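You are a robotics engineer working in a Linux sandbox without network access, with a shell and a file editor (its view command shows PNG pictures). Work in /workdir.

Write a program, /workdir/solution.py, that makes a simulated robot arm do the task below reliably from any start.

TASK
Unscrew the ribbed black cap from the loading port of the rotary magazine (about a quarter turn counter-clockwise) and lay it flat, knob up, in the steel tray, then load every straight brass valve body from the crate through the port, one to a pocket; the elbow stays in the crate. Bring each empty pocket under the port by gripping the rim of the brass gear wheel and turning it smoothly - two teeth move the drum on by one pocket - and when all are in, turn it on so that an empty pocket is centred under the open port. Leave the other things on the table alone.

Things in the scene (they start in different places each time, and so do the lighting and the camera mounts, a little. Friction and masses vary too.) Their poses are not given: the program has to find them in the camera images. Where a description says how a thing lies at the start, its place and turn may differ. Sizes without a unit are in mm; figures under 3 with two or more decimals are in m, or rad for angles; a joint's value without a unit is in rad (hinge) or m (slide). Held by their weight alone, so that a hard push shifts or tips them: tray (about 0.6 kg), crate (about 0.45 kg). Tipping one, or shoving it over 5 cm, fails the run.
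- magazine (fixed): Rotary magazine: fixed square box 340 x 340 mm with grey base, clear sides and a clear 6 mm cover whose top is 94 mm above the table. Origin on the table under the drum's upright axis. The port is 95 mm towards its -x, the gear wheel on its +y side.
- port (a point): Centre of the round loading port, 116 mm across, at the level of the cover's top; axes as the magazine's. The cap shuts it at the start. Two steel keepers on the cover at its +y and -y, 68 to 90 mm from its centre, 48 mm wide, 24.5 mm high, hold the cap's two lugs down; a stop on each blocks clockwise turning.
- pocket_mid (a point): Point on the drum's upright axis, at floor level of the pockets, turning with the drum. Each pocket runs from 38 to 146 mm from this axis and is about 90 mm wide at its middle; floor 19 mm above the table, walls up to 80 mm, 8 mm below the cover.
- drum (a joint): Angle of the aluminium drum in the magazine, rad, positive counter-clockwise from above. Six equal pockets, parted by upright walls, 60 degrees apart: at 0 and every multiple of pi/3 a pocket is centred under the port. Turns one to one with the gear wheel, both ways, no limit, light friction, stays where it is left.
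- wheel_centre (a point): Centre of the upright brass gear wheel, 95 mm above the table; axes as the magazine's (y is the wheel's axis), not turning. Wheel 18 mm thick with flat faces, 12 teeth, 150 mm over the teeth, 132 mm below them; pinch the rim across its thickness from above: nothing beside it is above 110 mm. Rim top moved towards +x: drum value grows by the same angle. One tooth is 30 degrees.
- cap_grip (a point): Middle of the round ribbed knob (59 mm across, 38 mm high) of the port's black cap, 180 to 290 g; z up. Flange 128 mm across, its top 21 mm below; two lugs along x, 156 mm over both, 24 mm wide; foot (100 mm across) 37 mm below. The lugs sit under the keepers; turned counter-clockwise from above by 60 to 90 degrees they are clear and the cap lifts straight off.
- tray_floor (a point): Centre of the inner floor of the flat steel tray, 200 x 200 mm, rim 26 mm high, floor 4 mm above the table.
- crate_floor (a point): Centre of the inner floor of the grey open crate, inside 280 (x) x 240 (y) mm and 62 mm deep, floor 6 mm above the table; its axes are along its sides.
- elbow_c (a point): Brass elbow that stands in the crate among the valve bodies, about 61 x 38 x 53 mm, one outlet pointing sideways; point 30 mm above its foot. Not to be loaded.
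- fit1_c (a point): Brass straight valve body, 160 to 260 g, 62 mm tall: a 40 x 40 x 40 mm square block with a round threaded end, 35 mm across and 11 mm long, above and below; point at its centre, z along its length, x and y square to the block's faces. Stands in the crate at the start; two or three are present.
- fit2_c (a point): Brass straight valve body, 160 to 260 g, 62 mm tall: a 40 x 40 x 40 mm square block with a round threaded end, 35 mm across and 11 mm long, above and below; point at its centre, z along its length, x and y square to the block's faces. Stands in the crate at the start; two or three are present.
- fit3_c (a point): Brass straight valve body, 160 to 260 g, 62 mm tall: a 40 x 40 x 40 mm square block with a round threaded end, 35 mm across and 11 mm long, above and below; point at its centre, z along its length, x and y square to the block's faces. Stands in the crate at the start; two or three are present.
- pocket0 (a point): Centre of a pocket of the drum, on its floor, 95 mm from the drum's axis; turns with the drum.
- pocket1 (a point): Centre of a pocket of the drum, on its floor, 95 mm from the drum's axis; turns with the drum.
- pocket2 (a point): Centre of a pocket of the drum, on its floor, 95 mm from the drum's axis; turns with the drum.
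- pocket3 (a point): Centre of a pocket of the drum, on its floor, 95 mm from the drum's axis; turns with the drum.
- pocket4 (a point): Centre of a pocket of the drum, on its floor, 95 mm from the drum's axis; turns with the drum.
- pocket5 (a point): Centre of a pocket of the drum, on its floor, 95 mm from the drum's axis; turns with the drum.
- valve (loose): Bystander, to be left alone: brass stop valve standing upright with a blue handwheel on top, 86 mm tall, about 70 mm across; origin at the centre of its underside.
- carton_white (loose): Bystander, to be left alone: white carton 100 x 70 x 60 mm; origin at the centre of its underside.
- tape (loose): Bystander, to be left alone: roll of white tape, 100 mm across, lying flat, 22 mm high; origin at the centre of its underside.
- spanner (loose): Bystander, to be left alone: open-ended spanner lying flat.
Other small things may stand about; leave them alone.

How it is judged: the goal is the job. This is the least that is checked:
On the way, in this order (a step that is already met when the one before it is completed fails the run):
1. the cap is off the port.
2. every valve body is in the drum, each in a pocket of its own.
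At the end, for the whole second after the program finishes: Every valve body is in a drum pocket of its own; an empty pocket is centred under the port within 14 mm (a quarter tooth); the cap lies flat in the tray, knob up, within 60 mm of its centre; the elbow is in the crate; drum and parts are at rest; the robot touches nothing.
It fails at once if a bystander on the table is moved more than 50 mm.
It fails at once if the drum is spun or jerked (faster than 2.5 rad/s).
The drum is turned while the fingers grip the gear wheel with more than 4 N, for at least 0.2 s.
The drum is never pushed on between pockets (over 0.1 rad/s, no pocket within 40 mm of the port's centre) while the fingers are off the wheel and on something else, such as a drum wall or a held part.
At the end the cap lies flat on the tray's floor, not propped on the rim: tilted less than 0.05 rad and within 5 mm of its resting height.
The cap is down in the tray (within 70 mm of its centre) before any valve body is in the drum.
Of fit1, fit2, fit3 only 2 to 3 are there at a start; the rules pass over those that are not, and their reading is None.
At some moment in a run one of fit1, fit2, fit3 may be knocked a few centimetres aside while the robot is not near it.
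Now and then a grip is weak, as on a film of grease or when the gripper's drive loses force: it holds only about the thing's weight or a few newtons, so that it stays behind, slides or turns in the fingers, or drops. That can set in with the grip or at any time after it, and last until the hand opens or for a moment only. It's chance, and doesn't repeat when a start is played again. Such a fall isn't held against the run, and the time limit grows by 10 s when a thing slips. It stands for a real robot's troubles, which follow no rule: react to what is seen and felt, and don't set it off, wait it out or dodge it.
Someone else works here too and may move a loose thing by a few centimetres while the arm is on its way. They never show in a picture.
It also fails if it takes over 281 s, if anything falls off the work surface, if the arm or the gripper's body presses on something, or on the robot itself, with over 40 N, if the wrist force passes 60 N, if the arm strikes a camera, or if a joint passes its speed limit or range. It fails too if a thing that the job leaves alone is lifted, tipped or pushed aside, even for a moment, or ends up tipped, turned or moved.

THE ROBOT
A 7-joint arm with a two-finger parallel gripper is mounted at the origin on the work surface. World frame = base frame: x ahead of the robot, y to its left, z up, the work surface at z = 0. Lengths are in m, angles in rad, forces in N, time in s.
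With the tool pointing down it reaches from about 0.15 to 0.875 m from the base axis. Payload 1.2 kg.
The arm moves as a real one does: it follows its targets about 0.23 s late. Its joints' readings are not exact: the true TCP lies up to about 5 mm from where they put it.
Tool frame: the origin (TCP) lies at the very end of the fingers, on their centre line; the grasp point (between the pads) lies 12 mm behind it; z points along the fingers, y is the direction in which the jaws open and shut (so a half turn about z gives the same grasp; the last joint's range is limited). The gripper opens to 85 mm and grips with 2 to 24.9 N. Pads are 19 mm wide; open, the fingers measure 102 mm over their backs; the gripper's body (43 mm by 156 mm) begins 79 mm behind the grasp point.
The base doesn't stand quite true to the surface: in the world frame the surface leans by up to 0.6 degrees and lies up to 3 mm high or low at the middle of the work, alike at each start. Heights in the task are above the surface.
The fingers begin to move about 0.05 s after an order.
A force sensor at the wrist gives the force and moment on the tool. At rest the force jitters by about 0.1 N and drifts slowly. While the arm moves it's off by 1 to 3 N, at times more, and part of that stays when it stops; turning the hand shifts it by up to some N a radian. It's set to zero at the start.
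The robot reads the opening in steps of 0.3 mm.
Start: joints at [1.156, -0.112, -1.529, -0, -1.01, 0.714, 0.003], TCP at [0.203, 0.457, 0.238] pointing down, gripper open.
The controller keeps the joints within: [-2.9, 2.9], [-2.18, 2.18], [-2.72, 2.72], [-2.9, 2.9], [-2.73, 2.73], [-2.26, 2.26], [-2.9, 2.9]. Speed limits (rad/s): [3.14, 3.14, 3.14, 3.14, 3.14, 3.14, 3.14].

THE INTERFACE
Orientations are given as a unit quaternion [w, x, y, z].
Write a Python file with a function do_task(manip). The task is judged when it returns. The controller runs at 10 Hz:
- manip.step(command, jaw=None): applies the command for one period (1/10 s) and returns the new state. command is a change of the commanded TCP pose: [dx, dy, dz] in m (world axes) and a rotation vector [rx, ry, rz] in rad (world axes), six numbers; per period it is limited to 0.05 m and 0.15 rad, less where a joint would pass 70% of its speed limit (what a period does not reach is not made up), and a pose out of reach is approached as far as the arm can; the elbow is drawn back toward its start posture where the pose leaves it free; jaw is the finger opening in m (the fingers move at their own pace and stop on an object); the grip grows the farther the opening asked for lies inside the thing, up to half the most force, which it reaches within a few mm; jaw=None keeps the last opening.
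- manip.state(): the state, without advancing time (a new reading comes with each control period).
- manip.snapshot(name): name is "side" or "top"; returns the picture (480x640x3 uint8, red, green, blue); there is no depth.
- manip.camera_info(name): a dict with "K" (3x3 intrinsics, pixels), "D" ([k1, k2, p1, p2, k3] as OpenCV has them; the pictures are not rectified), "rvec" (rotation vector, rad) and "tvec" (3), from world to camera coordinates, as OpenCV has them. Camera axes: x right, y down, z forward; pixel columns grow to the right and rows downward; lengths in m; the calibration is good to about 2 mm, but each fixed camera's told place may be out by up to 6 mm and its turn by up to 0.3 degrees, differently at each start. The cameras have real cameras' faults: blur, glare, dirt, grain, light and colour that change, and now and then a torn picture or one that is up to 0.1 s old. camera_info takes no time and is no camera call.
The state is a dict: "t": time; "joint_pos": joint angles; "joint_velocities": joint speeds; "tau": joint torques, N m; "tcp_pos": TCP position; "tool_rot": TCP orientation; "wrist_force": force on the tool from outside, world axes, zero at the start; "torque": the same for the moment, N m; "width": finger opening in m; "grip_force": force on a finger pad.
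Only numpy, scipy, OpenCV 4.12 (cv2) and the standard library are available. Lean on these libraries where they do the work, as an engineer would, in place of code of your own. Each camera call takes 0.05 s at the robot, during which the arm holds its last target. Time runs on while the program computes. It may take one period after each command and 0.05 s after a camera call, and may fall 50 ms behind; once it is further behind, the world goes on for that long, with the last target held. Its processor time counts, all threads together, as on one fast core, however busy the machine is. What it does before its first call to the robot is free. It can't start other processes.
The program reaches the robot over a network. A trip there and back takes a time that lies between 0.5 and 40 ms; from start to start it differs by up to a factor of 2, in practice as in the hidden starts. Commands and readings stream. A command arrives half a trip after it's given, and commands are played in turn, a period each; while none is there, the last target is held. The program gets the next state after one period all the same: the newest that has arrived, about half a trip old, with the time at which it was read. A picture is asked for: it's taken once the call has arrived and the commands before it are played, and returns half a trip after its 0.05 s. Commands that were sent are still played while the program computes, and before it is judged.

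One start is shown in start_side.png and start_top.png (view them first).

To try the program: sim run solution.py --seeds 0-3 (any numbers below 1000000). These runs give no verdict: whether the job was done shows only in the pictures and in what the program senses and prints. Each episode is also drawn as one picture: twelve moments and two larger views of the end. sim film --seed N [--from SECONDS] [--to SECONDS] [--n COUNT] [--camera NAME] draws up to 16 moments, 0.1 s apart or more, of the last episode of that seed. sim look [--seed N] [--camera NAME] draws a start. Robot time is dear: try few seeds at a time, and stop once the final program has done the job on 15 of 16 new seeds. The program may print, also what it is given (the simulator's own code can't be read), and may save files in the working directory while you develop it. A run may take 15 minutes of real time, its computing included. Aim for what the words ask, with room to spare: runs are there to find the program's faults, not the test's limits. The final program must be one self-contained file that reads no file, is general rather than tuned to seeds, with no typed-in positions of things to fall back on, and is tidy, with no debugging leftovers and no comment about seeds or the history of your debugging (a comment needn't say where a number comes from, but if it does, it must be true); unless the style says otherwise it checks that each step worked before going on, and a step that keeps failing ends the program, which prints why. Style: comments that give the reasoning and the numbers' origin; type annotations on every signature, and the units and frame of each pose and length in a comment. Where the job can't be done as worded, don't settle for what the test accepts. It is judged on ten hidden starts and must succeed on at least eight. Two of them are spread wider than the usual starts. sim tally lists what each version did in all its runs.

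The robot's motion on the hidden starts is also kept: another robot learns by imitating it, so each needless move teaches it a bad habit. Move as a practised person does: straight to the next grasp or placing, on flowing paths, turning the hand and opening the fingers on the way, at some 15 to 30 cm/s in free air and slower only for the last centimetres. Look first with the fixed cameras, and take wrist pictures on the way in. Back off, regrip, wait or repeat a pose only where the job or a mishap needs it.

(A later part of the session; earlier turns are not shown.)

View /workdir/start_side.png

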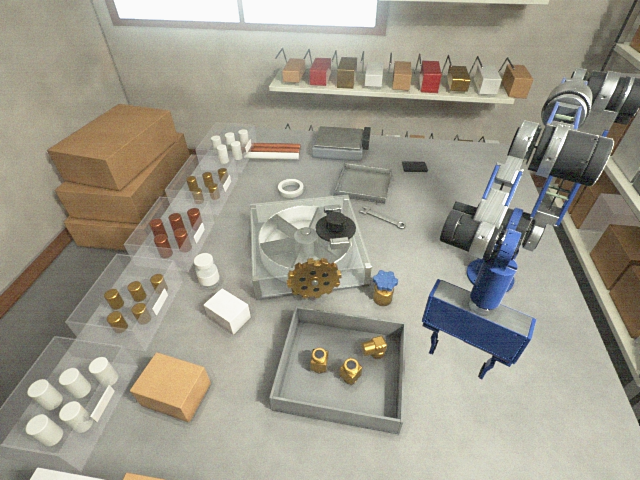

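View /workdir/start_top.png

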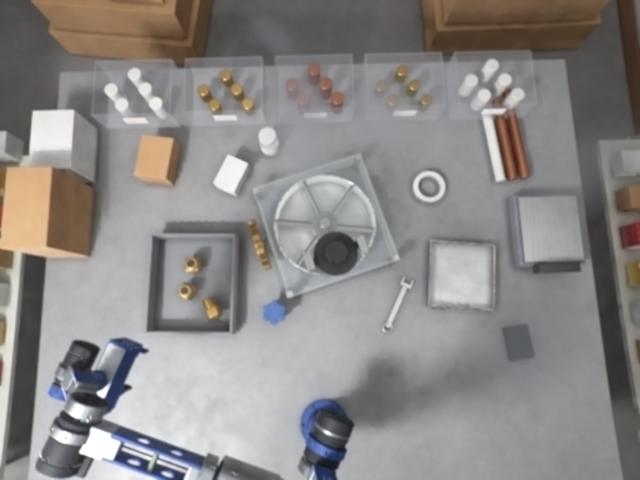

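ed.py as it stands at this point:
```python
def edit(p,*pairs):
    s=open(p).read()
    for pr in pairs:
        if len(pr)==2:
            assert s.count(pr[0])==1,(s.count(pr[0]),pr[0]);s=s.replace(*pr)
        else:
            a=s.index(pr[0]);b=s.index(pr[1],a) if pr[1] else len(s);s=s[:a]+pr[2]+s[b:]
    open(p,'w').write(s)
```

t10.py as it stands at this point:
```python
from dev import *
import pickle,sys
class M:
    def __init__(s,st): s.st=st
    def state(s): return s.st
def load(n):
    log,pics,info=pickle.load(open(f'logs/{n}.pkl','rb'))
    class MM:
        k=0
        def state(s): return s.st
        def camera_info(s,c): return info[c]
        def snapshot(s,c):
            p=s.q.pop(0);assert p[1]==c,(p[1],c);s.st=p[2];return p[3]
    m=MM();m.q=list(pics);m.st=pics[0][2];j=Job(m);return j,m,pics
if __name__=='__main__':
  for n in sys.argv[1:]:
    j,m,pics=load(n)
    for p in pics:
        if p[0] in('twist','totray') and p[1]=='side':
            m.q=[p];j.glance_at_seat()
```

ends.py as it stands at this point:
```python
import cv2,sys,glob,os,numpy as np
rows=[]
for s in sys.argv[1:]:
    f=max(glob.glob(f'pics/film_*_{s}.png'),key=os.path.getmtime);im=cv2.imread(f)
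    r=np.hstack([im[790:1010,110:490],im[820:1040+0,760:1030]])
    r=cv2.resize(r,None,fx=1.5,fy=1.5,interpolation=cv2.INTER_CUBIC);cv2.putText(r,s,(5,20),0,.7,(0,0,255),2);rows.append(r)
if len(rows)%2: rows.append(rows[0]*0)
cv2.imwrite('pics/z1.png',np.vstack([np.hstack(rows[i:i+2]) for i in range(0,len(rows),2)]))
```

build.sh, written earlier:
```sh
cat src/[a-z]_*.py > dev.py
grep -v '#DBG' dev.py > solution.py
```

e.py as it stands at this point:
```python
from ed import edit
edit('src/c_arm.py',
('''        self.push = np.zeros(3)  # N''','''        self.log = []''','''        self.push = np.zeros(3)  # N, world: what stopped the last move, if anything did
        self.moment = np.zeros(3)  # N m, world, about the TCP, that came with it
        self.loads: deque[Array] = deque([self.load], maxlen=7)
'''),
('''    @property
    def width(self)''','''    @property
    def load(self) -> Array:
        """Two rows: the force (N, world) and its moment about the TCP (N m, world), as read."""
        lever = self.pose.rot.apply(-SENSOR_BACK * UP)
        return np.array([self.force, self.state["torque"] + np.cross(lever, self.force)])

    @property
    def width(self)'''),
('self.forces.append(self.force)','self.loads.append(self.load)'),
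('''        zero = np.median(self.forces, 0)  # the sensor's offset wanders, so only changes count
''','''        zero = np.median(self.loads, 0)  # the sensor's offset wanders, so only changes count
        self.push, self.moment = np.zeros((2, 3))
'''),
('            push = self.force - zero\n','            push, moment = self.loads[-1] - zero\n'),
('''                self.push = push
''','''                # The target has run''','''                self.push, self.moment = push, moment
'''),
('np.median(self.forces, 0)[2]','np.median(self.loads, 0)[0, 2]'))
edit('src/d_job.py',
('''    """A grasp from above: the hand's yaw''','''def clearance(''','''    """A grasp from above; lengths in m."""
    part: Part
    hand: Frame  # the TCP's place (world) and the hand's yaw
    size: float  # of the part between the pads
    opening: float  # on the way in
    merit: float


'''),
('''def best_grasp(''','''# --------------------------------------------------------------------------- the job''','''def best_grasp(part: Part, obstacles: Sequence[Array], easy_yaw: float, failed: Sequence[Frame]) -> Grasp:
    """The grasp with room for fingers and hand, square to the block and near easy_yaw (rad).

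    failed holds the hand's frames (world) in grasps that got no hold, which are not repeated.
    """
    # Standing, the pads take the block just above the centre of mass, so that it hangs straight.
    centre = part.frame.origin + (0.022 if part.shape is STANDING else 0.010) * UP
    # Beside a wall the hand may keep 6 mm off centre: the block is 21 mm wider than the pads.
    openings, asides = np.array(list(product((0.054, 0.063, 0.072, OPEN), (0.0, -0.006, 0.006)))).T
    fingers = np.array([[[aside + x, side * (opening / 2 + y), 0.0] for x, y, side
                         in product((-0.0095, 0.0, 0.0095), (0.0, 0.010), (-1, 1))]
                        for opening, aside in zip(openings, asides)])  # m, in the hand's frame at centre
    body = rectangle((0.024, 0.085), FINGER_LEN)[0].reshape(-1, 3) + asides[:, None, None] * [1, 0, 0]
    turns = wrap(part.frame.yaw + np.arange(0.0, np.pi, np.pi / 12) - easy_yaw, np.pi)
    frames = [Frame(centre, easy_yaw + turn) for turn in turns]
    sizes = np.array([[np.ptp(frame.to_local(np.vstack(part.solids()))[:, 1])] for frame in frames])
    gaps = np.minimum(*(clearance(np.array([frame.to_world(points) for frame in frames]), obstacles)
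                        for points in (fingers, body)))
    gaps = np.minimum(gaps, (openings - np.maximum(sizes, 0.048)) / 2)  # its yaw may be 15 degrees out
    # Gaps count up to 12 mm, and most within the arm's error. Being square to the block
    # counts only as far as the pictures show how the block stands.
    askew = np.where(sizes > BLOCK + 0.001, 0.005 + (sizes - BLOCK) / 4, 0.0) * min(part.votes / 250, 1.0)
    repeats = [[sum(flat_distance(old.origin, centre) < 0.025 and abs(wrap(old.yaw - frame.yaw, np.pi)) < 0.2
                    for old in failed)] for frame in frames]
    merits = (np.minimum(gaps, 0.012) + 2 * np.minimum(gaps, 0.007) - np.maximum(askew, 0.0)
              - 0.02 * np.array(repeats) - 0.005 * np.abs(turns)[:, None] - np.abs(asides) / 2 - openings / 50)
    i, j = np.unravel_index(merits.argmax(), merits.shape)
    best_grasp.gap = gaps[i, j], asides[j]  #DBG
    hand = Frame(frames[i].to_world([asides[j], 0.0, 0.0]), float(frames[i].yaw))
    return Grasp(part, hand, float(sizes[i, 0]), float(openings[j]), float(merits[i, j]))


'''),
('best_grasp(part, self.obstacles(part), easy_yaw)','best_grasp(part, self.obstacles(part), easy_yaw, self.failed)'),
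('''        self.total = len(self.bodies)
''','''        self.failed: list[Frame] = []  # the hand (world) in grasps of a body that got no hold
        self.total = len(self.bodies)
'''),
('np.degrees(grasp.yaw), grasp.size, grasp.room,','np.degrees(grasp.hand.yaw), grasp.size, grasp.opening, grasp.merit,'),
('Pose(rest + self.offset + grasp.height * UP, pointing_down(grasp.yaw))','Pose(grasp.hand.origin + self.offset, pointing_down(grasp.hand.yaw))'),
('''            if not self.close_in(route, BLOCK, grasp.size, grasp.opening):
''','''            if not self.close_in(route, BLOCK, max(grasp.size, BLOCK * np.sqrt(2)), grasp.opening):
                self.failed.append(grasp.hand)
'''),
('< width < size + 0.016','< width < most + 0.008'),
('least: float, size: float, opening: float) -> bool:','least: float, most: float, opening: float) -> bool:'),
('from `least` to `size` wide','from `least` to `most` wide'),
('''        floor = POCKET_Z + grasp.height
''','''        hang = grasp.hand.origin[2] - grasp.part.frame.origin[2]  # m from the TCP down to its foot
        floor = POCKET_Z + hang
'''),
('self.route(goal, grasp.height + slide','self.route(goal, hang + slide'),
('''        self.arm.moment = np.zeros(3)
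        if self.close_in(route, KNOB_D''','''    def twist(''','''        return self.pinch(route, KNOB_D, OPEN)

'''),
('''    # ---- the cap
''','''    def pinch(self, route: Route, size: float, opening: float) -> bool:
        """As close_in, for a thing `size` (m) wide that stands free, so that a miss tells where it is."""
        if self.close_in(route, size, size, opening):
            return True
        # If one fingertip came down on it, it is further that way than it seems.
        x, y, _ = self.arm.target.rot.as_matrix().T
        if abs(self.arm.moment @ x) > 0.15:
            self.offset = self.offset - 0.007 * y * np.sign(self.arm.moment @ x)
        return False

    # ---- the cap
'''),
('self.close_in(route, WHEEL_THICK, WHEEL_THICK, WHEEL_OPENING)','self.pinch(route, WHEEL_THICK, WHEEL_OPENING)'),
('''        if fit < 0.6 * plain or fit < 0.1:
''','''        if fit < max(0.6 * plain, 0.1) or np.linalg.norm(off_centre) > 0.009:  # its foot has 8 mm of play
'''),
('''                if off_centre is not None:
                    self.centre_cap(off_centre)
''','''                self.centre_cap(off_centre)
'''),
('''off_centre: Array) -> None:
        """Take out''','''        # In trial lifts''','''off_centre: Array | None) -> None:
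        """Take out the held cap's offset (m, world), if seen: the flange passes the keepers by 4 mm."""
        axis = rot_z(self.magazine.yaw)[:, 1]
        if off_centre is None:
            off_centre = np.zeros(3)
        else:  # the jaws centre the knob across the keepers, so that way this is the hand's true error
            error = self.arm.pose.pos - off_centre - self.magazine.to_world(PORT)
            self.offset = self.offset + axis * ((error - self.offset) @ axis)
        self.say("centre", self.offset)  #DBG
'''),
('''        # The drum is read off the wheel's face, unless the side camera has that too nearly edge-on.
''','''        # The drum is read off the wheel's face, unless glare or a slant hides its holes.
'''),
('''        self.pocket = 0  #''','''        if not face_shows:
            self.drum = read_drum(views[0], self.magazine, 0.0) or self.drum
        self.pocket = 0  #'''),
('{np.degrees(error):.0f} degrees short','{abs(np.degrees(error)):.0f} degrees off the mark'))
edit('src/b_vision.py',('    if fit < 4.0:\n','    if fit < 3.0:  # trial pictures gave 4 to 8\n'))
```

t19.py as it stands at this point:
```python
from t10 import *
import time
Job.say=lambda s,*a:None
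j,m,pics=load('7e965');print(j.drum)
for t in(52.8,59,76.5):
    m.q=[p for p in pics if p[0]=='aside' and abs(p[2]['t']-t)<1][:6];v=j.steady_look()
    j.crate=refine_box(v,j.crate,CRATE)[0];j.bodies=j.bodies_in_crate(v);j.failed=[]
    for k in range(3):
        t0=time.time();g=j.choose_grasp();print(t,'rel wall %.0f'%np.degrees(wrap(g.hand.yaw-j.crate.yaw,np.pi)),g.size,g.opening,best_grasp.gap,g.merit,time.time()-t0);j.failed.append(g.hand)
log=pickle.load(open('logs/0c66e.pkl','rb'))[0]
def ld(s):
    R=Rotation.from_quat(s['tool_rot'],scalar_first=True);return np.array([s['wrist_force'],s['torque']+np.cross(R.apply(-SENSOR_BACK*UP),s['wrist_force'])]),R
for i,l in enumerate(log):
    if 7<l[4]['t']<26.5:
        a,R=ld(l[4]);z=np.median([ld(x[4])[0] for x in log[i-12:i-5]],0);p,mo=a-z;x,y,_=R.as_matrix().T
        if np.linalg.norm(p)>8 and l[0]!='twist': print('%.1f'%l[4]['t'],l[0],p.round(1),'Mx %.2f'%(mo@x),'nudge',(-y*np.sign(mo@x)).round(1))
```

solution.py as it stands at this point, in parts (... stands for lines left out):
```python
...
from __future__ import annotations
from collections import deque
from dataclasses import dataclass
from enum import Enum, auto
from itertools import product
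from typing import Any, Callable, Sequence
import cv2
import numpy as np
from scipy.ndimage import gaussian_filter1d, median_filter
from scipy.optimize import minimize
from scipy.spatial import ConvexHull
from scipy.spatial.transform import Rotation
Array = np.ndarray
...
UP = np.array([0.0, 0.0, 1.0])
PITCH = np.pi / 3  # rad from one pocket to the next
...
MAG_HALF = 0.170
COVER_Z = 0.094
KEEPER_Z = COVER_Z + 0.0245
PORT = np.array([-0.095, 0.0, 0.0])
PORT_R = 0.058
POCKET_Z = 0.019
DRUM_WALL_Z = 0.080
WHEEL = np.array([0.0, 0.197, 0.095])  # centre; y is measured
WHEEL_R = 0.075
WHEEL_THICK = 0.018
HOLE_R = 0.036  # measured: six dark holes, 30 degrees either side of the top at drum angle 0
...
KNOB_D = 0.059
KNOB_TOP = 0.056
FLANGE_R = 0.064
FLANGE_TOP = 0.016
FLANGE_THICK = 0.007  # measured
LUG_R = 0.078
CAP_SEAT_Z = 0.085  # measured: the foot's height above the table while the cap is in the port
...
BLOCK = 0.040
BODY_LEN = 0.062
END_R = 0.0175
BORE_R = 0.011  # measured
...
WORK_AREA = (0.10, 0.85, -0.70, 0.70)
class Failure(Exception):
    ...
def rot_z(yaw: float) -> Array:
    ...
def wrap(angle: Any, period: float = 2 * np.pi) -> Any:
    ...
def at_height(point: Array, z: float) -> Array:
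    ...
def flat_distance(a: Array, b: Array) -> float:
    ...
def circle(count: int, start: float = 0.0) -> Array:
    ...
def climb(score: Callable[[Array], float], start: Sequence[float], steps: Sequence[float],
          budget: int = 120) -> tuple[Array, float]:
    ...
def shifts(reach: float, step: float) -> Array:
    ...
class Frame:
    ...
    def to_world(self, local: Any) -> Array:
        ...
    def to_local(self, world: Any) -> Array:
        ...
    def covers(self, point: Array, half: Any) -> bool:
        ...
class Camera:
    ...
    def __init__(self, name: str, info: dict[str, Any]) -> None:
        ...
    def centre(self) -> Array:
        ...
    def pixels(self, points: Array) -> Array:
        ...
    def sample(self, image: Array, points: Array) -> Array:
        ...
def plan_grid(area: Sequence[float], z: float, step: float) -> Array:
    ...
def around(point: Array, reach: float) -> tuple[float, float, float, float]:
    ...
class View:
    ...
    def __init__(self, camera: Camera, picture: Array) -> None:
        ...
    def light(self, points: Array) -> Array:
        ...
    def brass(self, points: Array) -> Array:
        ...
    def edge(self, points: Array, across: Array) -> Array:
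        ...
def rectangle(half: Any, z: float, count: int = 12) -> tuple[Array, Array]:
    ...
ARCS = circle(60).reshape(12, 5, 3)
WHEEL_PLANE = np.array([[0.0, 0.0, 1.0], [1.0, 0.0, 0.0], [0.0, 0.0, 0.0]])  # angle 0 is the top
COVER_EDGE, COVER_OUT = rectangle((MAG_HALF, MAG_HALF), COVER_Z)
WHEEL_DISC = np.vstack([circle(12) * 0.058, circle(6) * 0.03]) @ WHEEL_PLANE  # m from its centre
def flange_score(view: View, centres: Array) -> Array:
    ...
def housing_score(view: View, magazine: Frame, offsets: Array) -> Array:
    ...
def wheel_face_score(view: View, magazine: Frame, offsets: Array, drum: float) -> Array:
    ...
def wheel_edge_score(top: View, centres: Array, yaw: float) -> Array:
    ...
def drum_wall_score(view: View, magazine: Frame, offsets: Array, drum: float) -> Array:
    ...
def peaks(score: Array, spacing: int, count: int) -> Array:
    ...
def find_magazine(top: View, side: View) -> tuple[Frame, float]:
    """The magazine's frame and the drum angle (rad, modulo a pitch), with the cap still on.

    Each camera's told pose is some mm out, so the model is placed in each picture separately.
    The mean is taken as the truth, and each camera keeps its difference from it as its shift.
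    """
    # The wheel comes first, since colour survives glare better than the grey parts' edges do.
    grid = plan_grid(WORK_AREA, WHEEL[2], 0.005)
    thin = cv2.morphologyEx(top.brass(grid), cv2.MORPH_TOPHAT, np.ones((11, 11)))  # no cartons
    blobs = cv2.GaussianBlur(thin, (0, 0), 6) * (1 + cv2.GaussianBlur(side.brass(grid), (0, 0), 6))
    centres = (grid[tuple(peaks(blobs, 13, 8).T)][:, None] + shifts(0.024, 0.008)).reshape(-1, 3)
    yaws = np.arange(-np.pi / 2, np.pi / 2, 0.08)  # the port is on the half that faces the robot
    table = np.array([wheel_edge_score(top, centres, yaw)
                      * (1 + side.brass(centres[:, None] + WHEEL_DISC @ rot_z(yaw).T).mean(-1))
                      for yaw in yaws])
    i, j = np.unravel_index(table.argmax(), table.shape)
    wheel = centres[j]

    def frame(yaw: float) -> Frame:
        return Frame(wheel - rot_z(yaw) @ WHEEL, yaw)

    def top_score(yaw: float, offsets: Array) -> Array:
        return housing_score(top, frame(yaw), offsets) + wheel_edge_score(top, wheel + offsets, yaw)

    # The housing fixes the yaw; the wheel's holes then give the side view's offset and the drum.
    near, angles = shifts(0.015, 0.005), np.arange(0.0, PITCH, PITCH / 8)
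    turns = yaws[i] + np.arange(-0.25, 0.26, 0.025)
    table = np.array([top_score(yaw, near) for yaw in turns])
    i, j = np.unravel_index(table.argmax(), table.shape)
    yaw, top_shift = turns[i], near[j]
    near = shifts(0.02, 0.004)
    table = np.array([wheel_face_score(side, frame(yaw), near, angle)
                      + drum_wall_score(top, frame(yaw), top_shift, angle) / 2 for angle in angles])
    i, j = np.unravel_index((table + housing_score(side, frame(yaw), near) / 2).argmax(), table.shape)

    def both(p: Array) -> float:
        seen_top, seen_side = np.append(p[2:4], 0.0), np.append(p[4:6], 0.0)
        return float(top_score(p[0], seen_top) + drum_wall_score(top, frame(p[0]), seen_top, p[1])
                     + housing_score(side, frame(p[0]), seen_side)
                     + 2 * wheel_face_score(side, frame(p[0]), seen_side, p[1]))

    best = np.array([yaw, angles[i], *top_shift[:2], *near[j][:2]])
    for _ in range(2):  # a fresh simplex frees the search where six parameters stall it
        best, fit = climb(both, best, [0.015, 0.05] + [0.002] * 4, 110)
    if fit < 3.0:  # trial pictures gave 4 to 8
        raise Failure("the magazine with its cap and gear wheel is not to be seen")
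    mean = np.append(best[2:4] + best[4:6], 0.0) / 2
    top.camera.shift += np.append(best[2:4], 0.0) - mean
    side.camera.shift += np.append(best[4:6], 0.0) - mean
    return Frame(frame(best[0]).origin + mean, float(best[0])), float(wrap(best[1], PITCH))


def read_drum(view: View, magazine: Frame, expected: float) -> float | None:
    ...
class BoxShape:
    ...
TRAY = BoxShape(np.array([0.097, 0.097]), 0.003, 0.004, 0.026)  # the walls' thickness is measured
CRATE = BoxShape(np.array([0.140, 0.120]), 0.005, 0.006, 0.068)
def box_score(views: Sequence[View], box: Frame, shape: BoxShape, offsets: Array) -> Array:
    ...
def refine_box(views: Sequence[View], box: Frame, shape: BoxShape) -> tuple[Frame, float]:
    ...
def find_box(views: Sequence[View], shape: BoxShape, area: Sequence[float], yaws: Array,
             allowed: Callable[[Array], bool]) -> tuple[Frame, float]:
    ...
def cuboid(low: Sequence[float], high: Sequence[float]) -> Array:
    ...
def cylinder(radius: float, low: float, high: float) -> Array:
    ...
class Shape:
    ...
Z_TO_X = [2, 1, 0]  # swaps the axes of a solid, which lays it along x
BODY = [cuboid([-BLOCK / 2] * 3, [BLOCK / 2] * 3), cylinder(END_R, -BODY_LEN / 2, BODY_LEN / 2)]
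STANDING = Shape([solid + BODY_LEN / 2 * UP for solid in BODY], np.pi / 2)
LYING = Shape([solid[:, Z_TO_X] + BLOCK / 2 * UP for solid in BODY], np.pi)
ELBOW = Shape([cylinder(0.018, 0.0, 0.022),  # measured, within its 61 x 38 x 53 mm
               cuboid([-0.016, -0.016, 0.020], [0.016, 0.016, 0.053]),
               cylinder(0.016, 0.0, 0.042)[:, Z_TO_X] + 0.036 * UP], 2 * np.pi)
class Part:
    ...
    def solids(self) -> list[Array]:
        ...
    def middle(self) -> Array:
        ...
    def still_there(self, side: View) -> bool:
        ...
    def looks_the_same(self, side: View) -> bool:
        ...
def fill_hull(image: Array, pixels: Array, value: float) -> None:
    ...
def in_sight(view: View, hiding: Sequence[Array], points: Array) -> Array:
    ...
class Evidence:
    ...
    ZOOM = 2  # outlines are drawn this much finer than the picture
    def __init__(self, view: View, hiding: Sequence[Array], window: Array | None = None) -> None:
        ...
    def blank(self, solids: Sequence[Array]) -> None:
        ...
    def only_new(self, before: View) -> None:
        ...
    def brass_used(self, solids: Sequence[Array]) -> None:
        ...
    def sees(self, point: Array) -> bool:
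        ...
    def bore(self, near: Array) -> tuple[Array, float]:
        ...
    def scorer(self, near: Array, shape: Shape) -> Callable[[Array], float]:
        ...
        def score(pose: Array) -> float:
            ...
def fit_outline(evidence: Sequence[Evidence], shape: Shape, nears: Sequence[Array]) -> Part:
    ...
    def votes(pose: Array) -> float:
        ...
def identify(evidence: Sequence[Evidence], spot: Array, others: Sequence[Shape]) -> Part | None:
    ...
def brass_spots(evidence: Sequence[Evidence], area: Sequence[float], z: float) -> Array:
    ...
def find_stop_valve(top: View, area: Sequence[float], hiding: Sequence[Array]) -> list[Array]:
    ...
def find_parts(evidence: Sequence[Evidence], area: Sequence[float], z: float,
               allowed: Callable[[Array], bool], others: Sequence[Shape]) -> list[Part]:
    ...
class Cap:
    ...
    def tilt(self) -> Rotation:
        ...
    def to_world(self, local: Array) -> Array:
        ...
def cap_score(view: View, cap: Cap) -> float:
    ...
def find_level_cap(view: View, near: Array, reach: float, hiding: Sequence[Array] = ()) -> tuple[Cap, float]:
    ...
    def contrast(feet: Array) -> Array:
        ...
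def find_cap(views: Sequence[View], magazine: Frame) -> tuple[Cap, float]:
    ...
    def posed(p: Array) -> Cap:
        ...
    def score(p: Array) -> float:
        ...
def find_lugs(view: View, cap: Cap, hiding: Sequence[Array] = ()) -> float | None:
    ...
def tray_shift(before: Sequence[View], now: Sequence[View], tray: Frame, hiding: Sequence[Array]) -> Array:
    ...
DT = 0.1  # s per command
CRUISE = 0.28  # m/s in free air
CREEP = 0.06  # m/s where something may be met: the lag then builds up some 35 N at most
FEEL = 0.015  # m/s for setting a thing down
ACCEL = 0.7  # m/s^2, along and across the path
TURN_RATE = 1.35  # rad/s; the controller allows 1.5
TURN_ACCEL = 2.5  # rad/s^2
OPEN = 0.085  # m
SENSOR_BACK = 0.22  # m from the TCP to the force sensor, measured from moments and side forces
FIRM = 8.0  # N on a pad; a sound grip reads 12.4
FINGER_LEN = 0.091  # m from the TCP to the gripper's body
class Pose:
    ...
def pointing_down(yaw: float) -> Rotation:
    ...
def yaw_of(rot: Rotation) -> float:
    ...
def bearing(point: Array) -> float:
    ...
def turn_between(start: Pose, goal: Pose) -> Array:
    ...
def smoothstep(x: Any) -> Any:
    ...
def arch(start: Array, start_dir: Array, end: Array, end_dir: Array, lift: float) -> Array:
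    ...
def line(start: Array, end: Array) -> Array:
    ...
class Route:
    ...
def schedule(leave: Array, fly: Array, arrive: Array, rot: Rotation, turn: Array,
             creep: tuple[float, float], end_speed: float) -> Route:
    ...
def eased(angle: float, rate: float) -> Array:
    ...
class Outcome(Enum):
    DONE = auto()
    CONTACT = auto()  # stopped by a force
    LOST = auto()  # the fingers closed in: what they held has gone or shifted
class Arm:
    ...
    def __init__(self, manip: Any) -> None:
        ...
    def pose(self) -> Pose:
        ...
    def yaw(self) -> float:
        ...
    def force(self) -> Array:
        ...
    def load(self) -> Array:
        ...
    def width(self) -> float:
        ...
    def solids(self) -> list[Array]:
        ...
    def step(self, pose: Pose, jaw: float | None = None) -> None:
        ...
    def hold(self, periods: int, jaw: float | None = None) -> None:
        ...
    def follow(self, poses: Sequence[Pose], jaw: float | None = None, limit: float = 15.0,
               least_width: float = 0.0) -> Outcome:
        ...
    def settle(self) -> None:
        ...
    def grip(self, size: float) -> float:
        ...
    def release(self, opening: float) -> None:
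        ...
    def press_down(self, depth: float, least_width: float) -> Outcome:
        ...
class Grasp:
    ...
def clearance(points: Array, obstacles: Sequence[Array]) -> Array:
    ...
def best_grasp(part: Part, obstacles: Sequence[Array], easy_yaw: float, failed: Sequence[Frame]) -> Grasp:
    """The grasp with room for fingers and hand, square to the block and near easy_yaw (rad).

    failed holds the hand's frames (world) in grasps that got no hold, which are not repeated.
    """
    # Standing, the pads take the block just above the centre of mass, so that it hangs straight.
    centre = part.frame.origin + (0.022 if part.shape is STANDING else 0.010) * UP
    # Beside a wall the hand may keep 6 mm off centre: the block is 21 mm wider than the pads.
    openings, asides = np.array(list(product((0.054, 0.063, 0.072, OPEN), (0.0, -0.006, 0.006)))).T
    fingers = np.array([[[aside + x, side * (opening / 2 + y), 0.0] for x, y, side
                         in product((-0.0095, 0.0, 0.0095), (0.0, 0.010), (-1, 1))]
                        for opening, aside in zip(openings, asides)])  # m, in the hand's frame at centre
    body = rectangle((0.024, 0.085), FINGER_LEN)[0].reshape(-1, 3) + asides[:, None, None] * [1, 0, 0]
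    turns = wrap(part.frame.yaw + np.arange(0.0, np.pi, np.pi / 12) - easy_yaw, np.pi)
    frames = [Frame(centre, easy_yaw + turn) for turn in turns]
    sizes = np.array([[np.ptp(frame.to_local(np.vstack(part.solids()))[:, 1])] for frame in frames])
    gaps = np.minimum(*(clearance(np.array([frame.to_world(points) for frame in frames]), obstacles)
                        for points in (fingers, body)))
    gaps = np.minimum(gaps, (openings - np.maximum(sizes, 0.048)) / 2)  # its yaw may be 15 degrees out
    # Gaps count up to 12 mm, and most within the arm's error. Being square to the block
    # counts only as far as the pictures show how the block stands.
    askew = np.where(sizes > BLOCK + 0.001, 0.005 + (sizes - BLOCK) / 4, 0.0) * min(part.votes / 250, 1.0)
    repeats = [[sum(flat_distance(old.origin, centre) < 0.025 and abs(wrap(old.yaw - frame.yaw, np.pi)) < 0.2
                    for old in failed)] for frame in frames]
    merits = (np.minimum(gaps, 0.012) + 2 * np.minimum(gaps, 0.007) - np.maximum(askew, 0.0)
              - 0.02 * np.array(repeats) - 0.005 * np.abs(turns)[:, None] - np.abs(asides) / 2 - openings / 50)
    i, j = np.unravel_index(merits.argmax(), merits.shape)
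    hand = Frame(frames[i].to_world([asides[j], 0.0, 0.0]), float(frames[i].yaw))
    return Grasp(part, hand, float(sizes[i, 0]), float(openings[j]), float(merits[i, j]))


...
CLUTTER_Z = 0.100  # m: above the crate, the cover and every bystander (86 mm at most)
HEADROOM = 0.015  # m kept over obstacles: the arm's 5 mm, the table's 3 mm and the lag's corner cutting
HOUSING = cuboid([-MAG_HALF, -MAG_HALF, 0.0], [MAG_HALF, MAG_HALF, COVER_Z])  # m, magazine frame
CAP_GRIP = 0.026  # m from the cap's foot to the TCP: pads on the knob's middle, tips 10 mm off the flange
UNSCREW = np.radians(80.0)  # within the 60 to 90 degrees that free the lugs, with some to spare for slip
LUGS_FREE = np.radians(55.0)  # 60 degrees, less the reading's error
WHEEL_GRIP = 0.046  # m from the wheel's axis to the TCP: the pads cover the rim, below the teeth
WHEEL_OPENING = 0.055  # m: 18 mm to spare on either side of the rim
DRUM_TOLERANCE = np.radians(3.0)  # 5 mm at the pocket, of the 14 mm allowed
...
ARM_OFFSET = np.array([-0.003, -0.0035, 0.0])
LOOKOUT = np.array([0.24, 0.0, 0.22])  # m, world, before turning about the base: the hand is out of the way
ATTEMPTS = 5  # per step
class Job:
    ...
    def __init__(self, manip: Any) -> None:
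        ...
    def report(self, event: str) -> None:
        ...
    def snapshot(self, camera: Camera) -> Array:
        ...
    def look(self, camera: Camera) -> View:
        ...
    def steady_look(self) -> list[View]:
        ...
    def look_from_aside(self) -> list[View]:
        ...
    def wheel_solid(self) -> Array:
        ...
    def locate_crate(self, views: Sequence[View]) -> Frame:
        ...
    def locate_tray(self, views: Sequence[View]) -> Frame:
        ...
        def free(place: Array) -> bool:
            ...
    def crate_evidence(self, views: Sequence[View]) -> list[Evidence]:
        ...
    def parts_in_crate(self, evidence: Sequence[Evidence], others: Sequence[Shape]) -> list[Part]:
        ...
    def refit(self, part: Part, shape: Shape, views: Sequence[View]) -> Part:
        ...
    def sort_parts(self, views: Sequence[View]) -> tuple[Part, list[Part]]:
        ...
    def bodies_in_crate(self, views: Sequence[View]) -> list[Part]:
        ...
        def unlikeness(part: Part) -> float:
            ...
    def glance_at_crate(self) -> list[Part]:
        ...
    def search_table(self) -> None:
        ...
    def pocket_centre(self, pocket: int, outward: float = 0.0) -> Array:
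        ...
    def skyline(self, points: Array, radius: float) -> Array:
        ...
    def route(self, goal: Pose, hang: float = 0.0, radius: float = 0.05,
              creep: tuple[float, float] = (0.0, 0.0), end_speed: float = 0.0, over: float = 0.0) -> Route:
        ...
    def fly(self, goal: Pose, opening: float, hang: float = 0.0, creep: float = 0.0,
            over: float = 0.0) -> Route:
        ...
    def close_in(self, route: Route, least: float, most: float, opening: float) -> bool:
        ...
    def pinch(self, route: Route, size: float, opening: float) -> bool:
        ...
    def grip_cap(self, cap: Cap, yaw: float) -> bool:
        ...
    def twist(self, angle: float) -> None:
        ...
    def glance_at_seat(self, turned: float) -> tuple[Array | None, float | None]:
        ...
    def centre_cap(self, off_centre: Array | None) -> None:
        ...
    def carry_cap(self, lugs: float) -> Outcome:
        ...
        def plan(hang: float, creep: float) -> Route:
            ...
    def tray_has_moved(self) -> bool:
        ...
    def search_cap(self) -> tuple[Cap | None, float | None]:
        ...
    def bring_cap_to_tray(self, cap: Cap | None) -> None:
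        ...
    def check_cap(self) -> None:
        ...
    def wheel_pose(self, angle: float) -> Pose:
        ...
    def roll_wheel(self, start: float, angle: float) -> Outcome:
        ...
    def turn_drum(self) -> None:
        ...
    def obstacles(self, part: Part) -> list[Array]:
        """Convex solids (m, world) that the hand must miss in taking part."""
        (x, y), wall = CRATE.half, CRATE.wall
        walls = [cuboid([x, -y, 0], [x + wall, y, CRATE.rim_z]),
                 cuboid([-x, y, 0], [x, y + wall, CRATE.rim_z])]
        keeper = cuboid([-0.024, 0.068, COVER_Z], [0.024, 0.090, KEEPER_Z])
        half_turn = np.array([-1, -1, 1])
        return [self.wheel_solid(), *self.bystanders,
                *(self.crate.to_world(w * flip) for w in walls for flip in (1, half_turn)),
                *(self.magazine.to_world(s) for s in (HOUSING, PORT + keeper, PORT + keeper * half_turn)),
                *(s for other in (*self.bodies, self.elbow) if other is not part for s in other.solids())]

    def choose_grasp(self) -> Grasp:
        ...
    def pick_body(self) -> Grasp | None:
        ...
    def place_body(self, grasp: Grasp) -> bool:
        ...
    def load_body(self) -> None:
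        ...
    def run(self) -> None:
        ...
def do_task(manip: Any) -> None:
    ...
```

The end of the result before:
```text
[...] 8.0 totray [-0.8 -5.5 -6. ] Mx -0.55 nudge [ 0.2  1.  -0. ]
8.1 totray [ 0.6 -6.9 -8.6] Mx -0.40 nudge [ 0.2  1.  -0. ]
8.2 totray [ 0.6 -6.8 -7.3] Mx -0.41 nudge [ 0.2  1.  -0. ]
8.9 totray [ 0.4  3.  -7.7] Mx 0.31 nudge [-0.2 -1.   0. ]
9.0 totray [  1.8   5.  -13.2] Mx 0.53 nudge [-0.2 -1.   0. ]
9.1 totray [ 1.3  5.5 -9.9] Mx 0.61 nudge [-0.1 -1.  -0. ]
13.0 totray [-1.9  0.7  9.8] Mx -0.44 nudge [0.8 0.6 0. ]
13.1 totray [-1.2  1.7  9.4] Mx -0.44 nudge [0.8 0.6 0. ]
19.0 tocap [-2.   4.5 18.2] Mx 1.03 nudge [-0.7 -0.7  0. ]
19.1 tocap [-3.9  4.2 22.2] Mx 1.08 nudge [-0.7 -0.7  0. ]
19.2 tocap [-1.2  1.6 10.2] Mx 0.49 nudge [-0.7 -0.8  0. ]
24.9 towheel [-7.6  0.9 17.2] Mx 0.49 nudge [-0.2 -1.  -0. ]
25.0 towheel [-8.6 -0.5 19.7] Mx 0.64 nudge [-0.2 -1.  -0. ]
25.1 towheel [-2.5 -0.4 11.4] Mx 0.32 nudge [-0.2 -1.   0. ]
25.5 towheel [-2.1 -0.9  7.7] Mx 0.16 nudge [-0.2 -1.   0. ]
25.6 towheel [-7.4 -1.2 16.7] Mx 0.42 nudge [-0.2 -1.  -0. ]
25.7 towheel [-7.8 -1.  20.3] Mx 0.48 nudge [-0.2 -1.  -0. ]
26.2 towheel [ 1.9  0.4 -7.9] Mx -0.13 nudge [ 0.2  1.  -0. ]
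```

```bash
cd /workdir && cat > e.py <<'E'
from ed import edit
edit('src/d_job.py',
('''        (x, y), wall = CRATE.half, CRATE.wall
''','''        keeper = cuboid''','''        # The crate's walls count as solid on their far side, so that the fingers never straddle one.
        (x, y), rim = CRATE.half, CRATE.rim_z
        if self.crate.covers(part.frame.origin, CRATE.half):
            walls = [cuboid([x, -0.2, 0], [0.2, 0.2, rim]), cuboid([-0.2, y, 0], [0.2, 0.2, rim])]
        else:
            walls = [cuboid([-x - CRATE.wall, -y - CRATE.wall, 0], [x + CRATE.wall, y + CRATE.wall, rim])]
'''),
('''    repeats = [[sum(''','''    i, j = np.unravel''','''    repeats = np.array([[sum(abs(wrap(old.yaw - frame.yaw, np.pi)) < 0.2 for old in failed
                             if flat_distance(old.origin, centre) < 0.025)] for frame in frames])
    merits = (np.minimum(gaps, 0.012) + 2 * np.minimum(gaps, 0.007) - askew - 0.02 * repeats
              - 0.005 * np.abs(turns)[:, None] - np.abs(asides) / 2 - openings / 50)
'''),
('min(part.votes / 250, 1.0)','np.clip(part.votes / 250, 0, 1)'),
('''    askew = np.where(sizes > BLOCK + 0.001, 0.005 + (sizes - BLOCK) / 4, 0.0) * np.clip(part.votes / 250, 0, 1)
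''','''    trust = np.clip(part.votes / 250, 0.0, 1.0)
    askew = trust * np.where(sizes > BLOCK + 0.001, 0.005 + (sizes - BLOCK) / 4, 0.0)
'''))
E
python3 e.py; sh build.sh; awk 'length>110' solution.py; python3 t19.py | head -10
cat > t20.py <<'E'
from t10 import *
Job.say=lambda s,*a:None
j,m,pics=load('7e965');j.elbow.frame.origin=j.crate.to_world([-.1,.08,.006])
for loc,yaw in [((.12,0),0),((.115,0),.3),((.112,0),.78),((.12,-.07),0),((.12,-.08),0),((.105,-.085),0),((.10,-.08),.5),((.12,-.1),0),((0,.1),0),((.09,0),0)]:
    j.bodies=[Part(STANDING,Frame(j.crate.to_world([*loc,.006]),j.crate.yaw+yaw),320)]
    g=j.choose_grasp();print(loc,yaw,'rel wall %.0f'%np.degrees(wrap(g.hand.yaw-j.crate.yaw,np.pi)),'size %.0f op %.0f gap %.0f aside %.0f'%(g.size*1e3,g.opening*1e3,best_grasp.gap[0]*1e3,best_grasp.gap[1]*1e3))
E
python3 t20.py
```

```text
0.35115828731355647
52.8 rel wall 8 0.048989794855663585 0.072 (np.float64(0.011505102572168205), np.float64(0.006)) 0.016951152284579902 0.011264324188232422
52.8 rel wall -7 0.05464101615137754 0.085 (np.float64(0.010100697604754683), np.float64(0.006)) 0.013454797930775468 0.011077404022216797
52.8 rel wall 23 0.04000000000000004 0.054 (np.float64(0.002999999999999999), np.float64(0.006)) 0.0047977029085161434 0.011906623840332031
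59 rel wall -6 0.05464101615137751 0.072 (np.float64(0.006295184912947782), np.float64(0.006)) 0.009681786425175112 0.01256418228149414
59 rel wall 9 0.04898979485566353 0.063 (np.float64(0.004327162553583563), np.float64(0.006)) 0.0056247118147499005 0.01259613037109375
59 rel wall -6 0.05464101615137751 0.072 (np.float64(0.006295184912947782), np.float64(0.006)) -0.010318213574824889 0.012846708297729492
76.5 rel wall -6 0.054641016151377515 0.072 (np.float64(0.007373620530123859), np.float64(0.006)) 0.012113214967480194 0.012575864791870117
76.5 rel wall 9 0.04898979485566353 0.063 (np.float64(0.005662764813328169), np.float64(0.006)) 0.009583827211164863 0.012526512145996094
76.5 rel wall -6 0.054641016151377515 0.072 (np.float64(0.007373620530123859), np.float64(0.006)) -0.007886785032519807 0.012845516204833984
(0.12, 0) 0 rel wall 0 size 40 op 72 gap 10 aside 0
(0.115, 0) 0.3 rel wall 17 size 40 op 72 gap 8 aside 6
(0.112, 0) 0.78 rel wall -0 size 57 op 85 gap 14 aside 0
(0.12, -0.07) 0 rel wall 0 size 40 op 63 gap 8 aside 0
(0.12, -0.08) 0 rel wall 0 size 40 op 54 gap 3 aside 0
(0.105, -0.085) 0 rel wall 0 size 40 op 54 gap -2 aside 0
(0.1, -0.08) 0.5 rel wall 29 size 40 op 54 gap 3 aside 0
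(0.12, -0.1) 0 rel wall -45 size 57 op 54 gap -9 aside 6
(0, 0.1) 0 rel wall -90 size 40 op 72 gap 10 aside 0
(0.09, 0) 0 rel wall 0 size 40 op 72 gap 12 aside 0
```

```bash
cd /workdir && cat > t21.py <<'E'
from dev import *
import dev,pickle,glob
from multiprocessing import Pool
def one(f):
    d=pickle.load(open(f,'rb'));out=[]
    class M:
        k=0
        def state(s): return d['state']
        def camera_info(s,c): return d[c+'_info']
        def snapshot(s,c): s.k+=1;return d[c][s.k%3]
    Job.say=lambda s,*a:None
    j=Job(M());rng=np.random.default_rng(abs(hash(f))%1000);B=list(j.bodies)
    for b in B:
        for k in range(8):
            a=rng.uniform(0,7);y=b.frame.yaw+rng.normal(0,.3);r=.02*(abs(np.cos(y-j.crate.yaw))+abs(np.sin(y-j.crate.yaw)))
            l=j.crate.to_local(b.frame.origin)+rng.uniform(.025,.06)*np.array([np.cos(a),np.sin(a),0]);l[:2]=np.clip(l[:2],-CRATE.half+r,CRATE.half-r)
            p=Part(STANDING,Frame(j.crate.to_world(l),y),300)
            if flat_distance(p.frame.origin,j.elbow.middle)<.046: continue
            j.bodies=[p];j.choose_grasp();out.append(best_grasp.gap[0])
    return out
with Pool(4) as p: g=np.array(sum(p.map(one,sorted(glob.glob('data/*.pkl'))),[]))
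print(len(g),[(t,round(float((g<t/1e3).mean()),3)) for t in(-2,0,2.9,5,7)])
E
python3 t21.py
```

```text
1058 [(-2, 0.01), (0, 0.014), (2.9, 0.024), (5, 0.04), (7, 0.074)]
```

```bash
cd /workdir && (sim run dev.py --seeds 124; sim run dev.py --seeds 134) 2>&1 | cut -c1-210 | grep -v "cratefit\|offset\|mid \|seen"; python3 ends.py 124 134
```

View /workdir/pics/z1.png

```text
seed 124: ran (46.96 s, 0.57 s of it while the program computed)
  peaks (forces smoothed over 0.04 s; joint_speed as a share of its limit): {'wrist_N': 8.34, 'joint_speed': 0.43}; upsets: ['fit2 knocked at 25.6 s']
  printed:
    0.9 trayfit 0.857
    0.9 parts [(1.03, 104), (0.62, 98), (1.89, 62)]
    0.9 mag [ 0.5803 -0.0494  0.    ] -0.159 -0.262 6.435 shift [ 0.0089 -0.0016  0.    ] crate [0.4342 0.3186 0.    ] tray [ 0.476  -0.4377  0.    ] 2
    5.5 grip 0.059 12.497
    7.5 seat [ 0.0126 -0.0245  0.    ] 0.129 0.123 lugs None 0.000
    7.5 centre [-0.003  -0.0035  0.    ]
    10.1 tray [0. 0. 0.] (np.float32(9.750767), np.float32(9.750767), array([0, 0]))
    11.7 cap down Outcome.DONE 0.002
    16.2 grip 0.018 12.461
    17.4 drum -1.187 0.538
    17.7 cap check [ 0.0043 -0.0001  0.004 ] 0.319
    17.7 grasp [0.4563 0.349  0.006 ] 144.916 0.040 0.072 0.021 True
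    19.5 last [(array([0., 0., 0.]), 0)] 2 2
    21.1 grip 0.041 12.067
    25.1 body down Outcome.CONTACT 0.001 0.041
    28.3 grip 0.018 12.381
    30.5 drum 59.828 0.522
    30.7 grasp [0.3117 0.4023 0.006 ] 171.473 0.040 0.054 -0.010 True
    33.1 last [(array([0., 0., 0.]), 0)] 1 1
    34.7 grip 0.045 10.986
    38.9 body down Outcome.CONTACT 0.002 0.045
    42.1 grip 0.018 12.394
    44.3 drum 119.643 0.518
    44.5 cap check [0.0041 0.0004 0.004 ] 0.311
    45.3 left 0 119.321
    done: 2 valve bodies loaded, an empty pocket 1 mm off centre
    log b4c07
seed 124 drawn, picture: /workdir/pics/film_87_124.png
1 run
seed 134: ran (59.86 s, 0.67 s of it while the program computed)
  peaks (forces smoothed over 0.04 s; joint_speed as a share of its limit): {'wrist_N': 18.64, 'joint_speed': 0.34}; upsets: ['tray was moved 31 mm at 9.1 s', 'fit2 knocked at 9.4 s']
  printed:
    0.9 trayfit 0.831
    0.9 parts [(0.46, 327), (2.58, 163), (2.37, 76), (2.74, 125)]
    0.9 mag [0.5843 0.009  0.    ] 0.265 0.351 4.191 shift [ 0.0012 -0.0023  0.    ] crate [0.4672 0.4117 0.    ] tray [ 0.376  -0.3841  0.    ] 3
    5.1 grip 0.059 12.483
    7.2 seat [ 0.0033 -0.0006  0.    ] 0.074 0.160 lugs None 0.055
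    7.2 centre [-0.0035 -0.0017  0.    ]
    9.7 tray [-0.029  -0.0132  0.    ] (np.float32(5.5930448), np.float32(-1.696825), array([-21, -24]))
      9.7 s: the tray has been moved
    11.8 cap down Outcome.DONE 0.001
    16.5 grip 0.018 12.371
    17.8 drum 0.778 0.940
    18.1 cap check [-0.0057 -0.0015  0.004 ] 0.258
    18.1 grasp [0.4936 0.4478 0.006 ] 174.312 0.040 0.072 0.022 True
    19.9 last [(array([0., 0., 0.]), 0)] 3 3
    21.6 grip 0.041 12.184
    25.7 body down Outcome.CONTACT 0.001 0.041
    28.9 grip 0.018 12.458
    31.1 drum 58.565 0.949
    31.4 grasp [0.579  0.3444 0.006 ] 174.735 0.049 0.072 0.019 True
    32.7 last [(array([0., 0., 0.]), 0)] 2 2
    34.3 grip 0.040 12.419
    38.0 body down Outcome.CONTACT 0.001 0.040
    41.3 grip 0.018 12.433
    43.5 drum 119.046 0.896
    43.8 grasp [0.3825 0.4717 0.006 ] 214.584 0.049 0.072 0.020 True
    45.7 last [(array([0., 0., 0.]), 0)] 1 1
    47.5 grip 0.043 11.494
    51.7 body down Outcome.CONTACT 0.002 0.043
    54.9 grip 0.018 12.480
    57.1 drum 178.842 0.853
    57.4 cap check [-0.0061 -0.0014  0.004 ] 0.260
    58.2 left 0 nan
    done: 3 valve bodies loaded, an empty pocket 2 mm off centre
    log 246f0
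seed 134 drawn, picture: /workdir/pics/film_88_134.png
1 run
```

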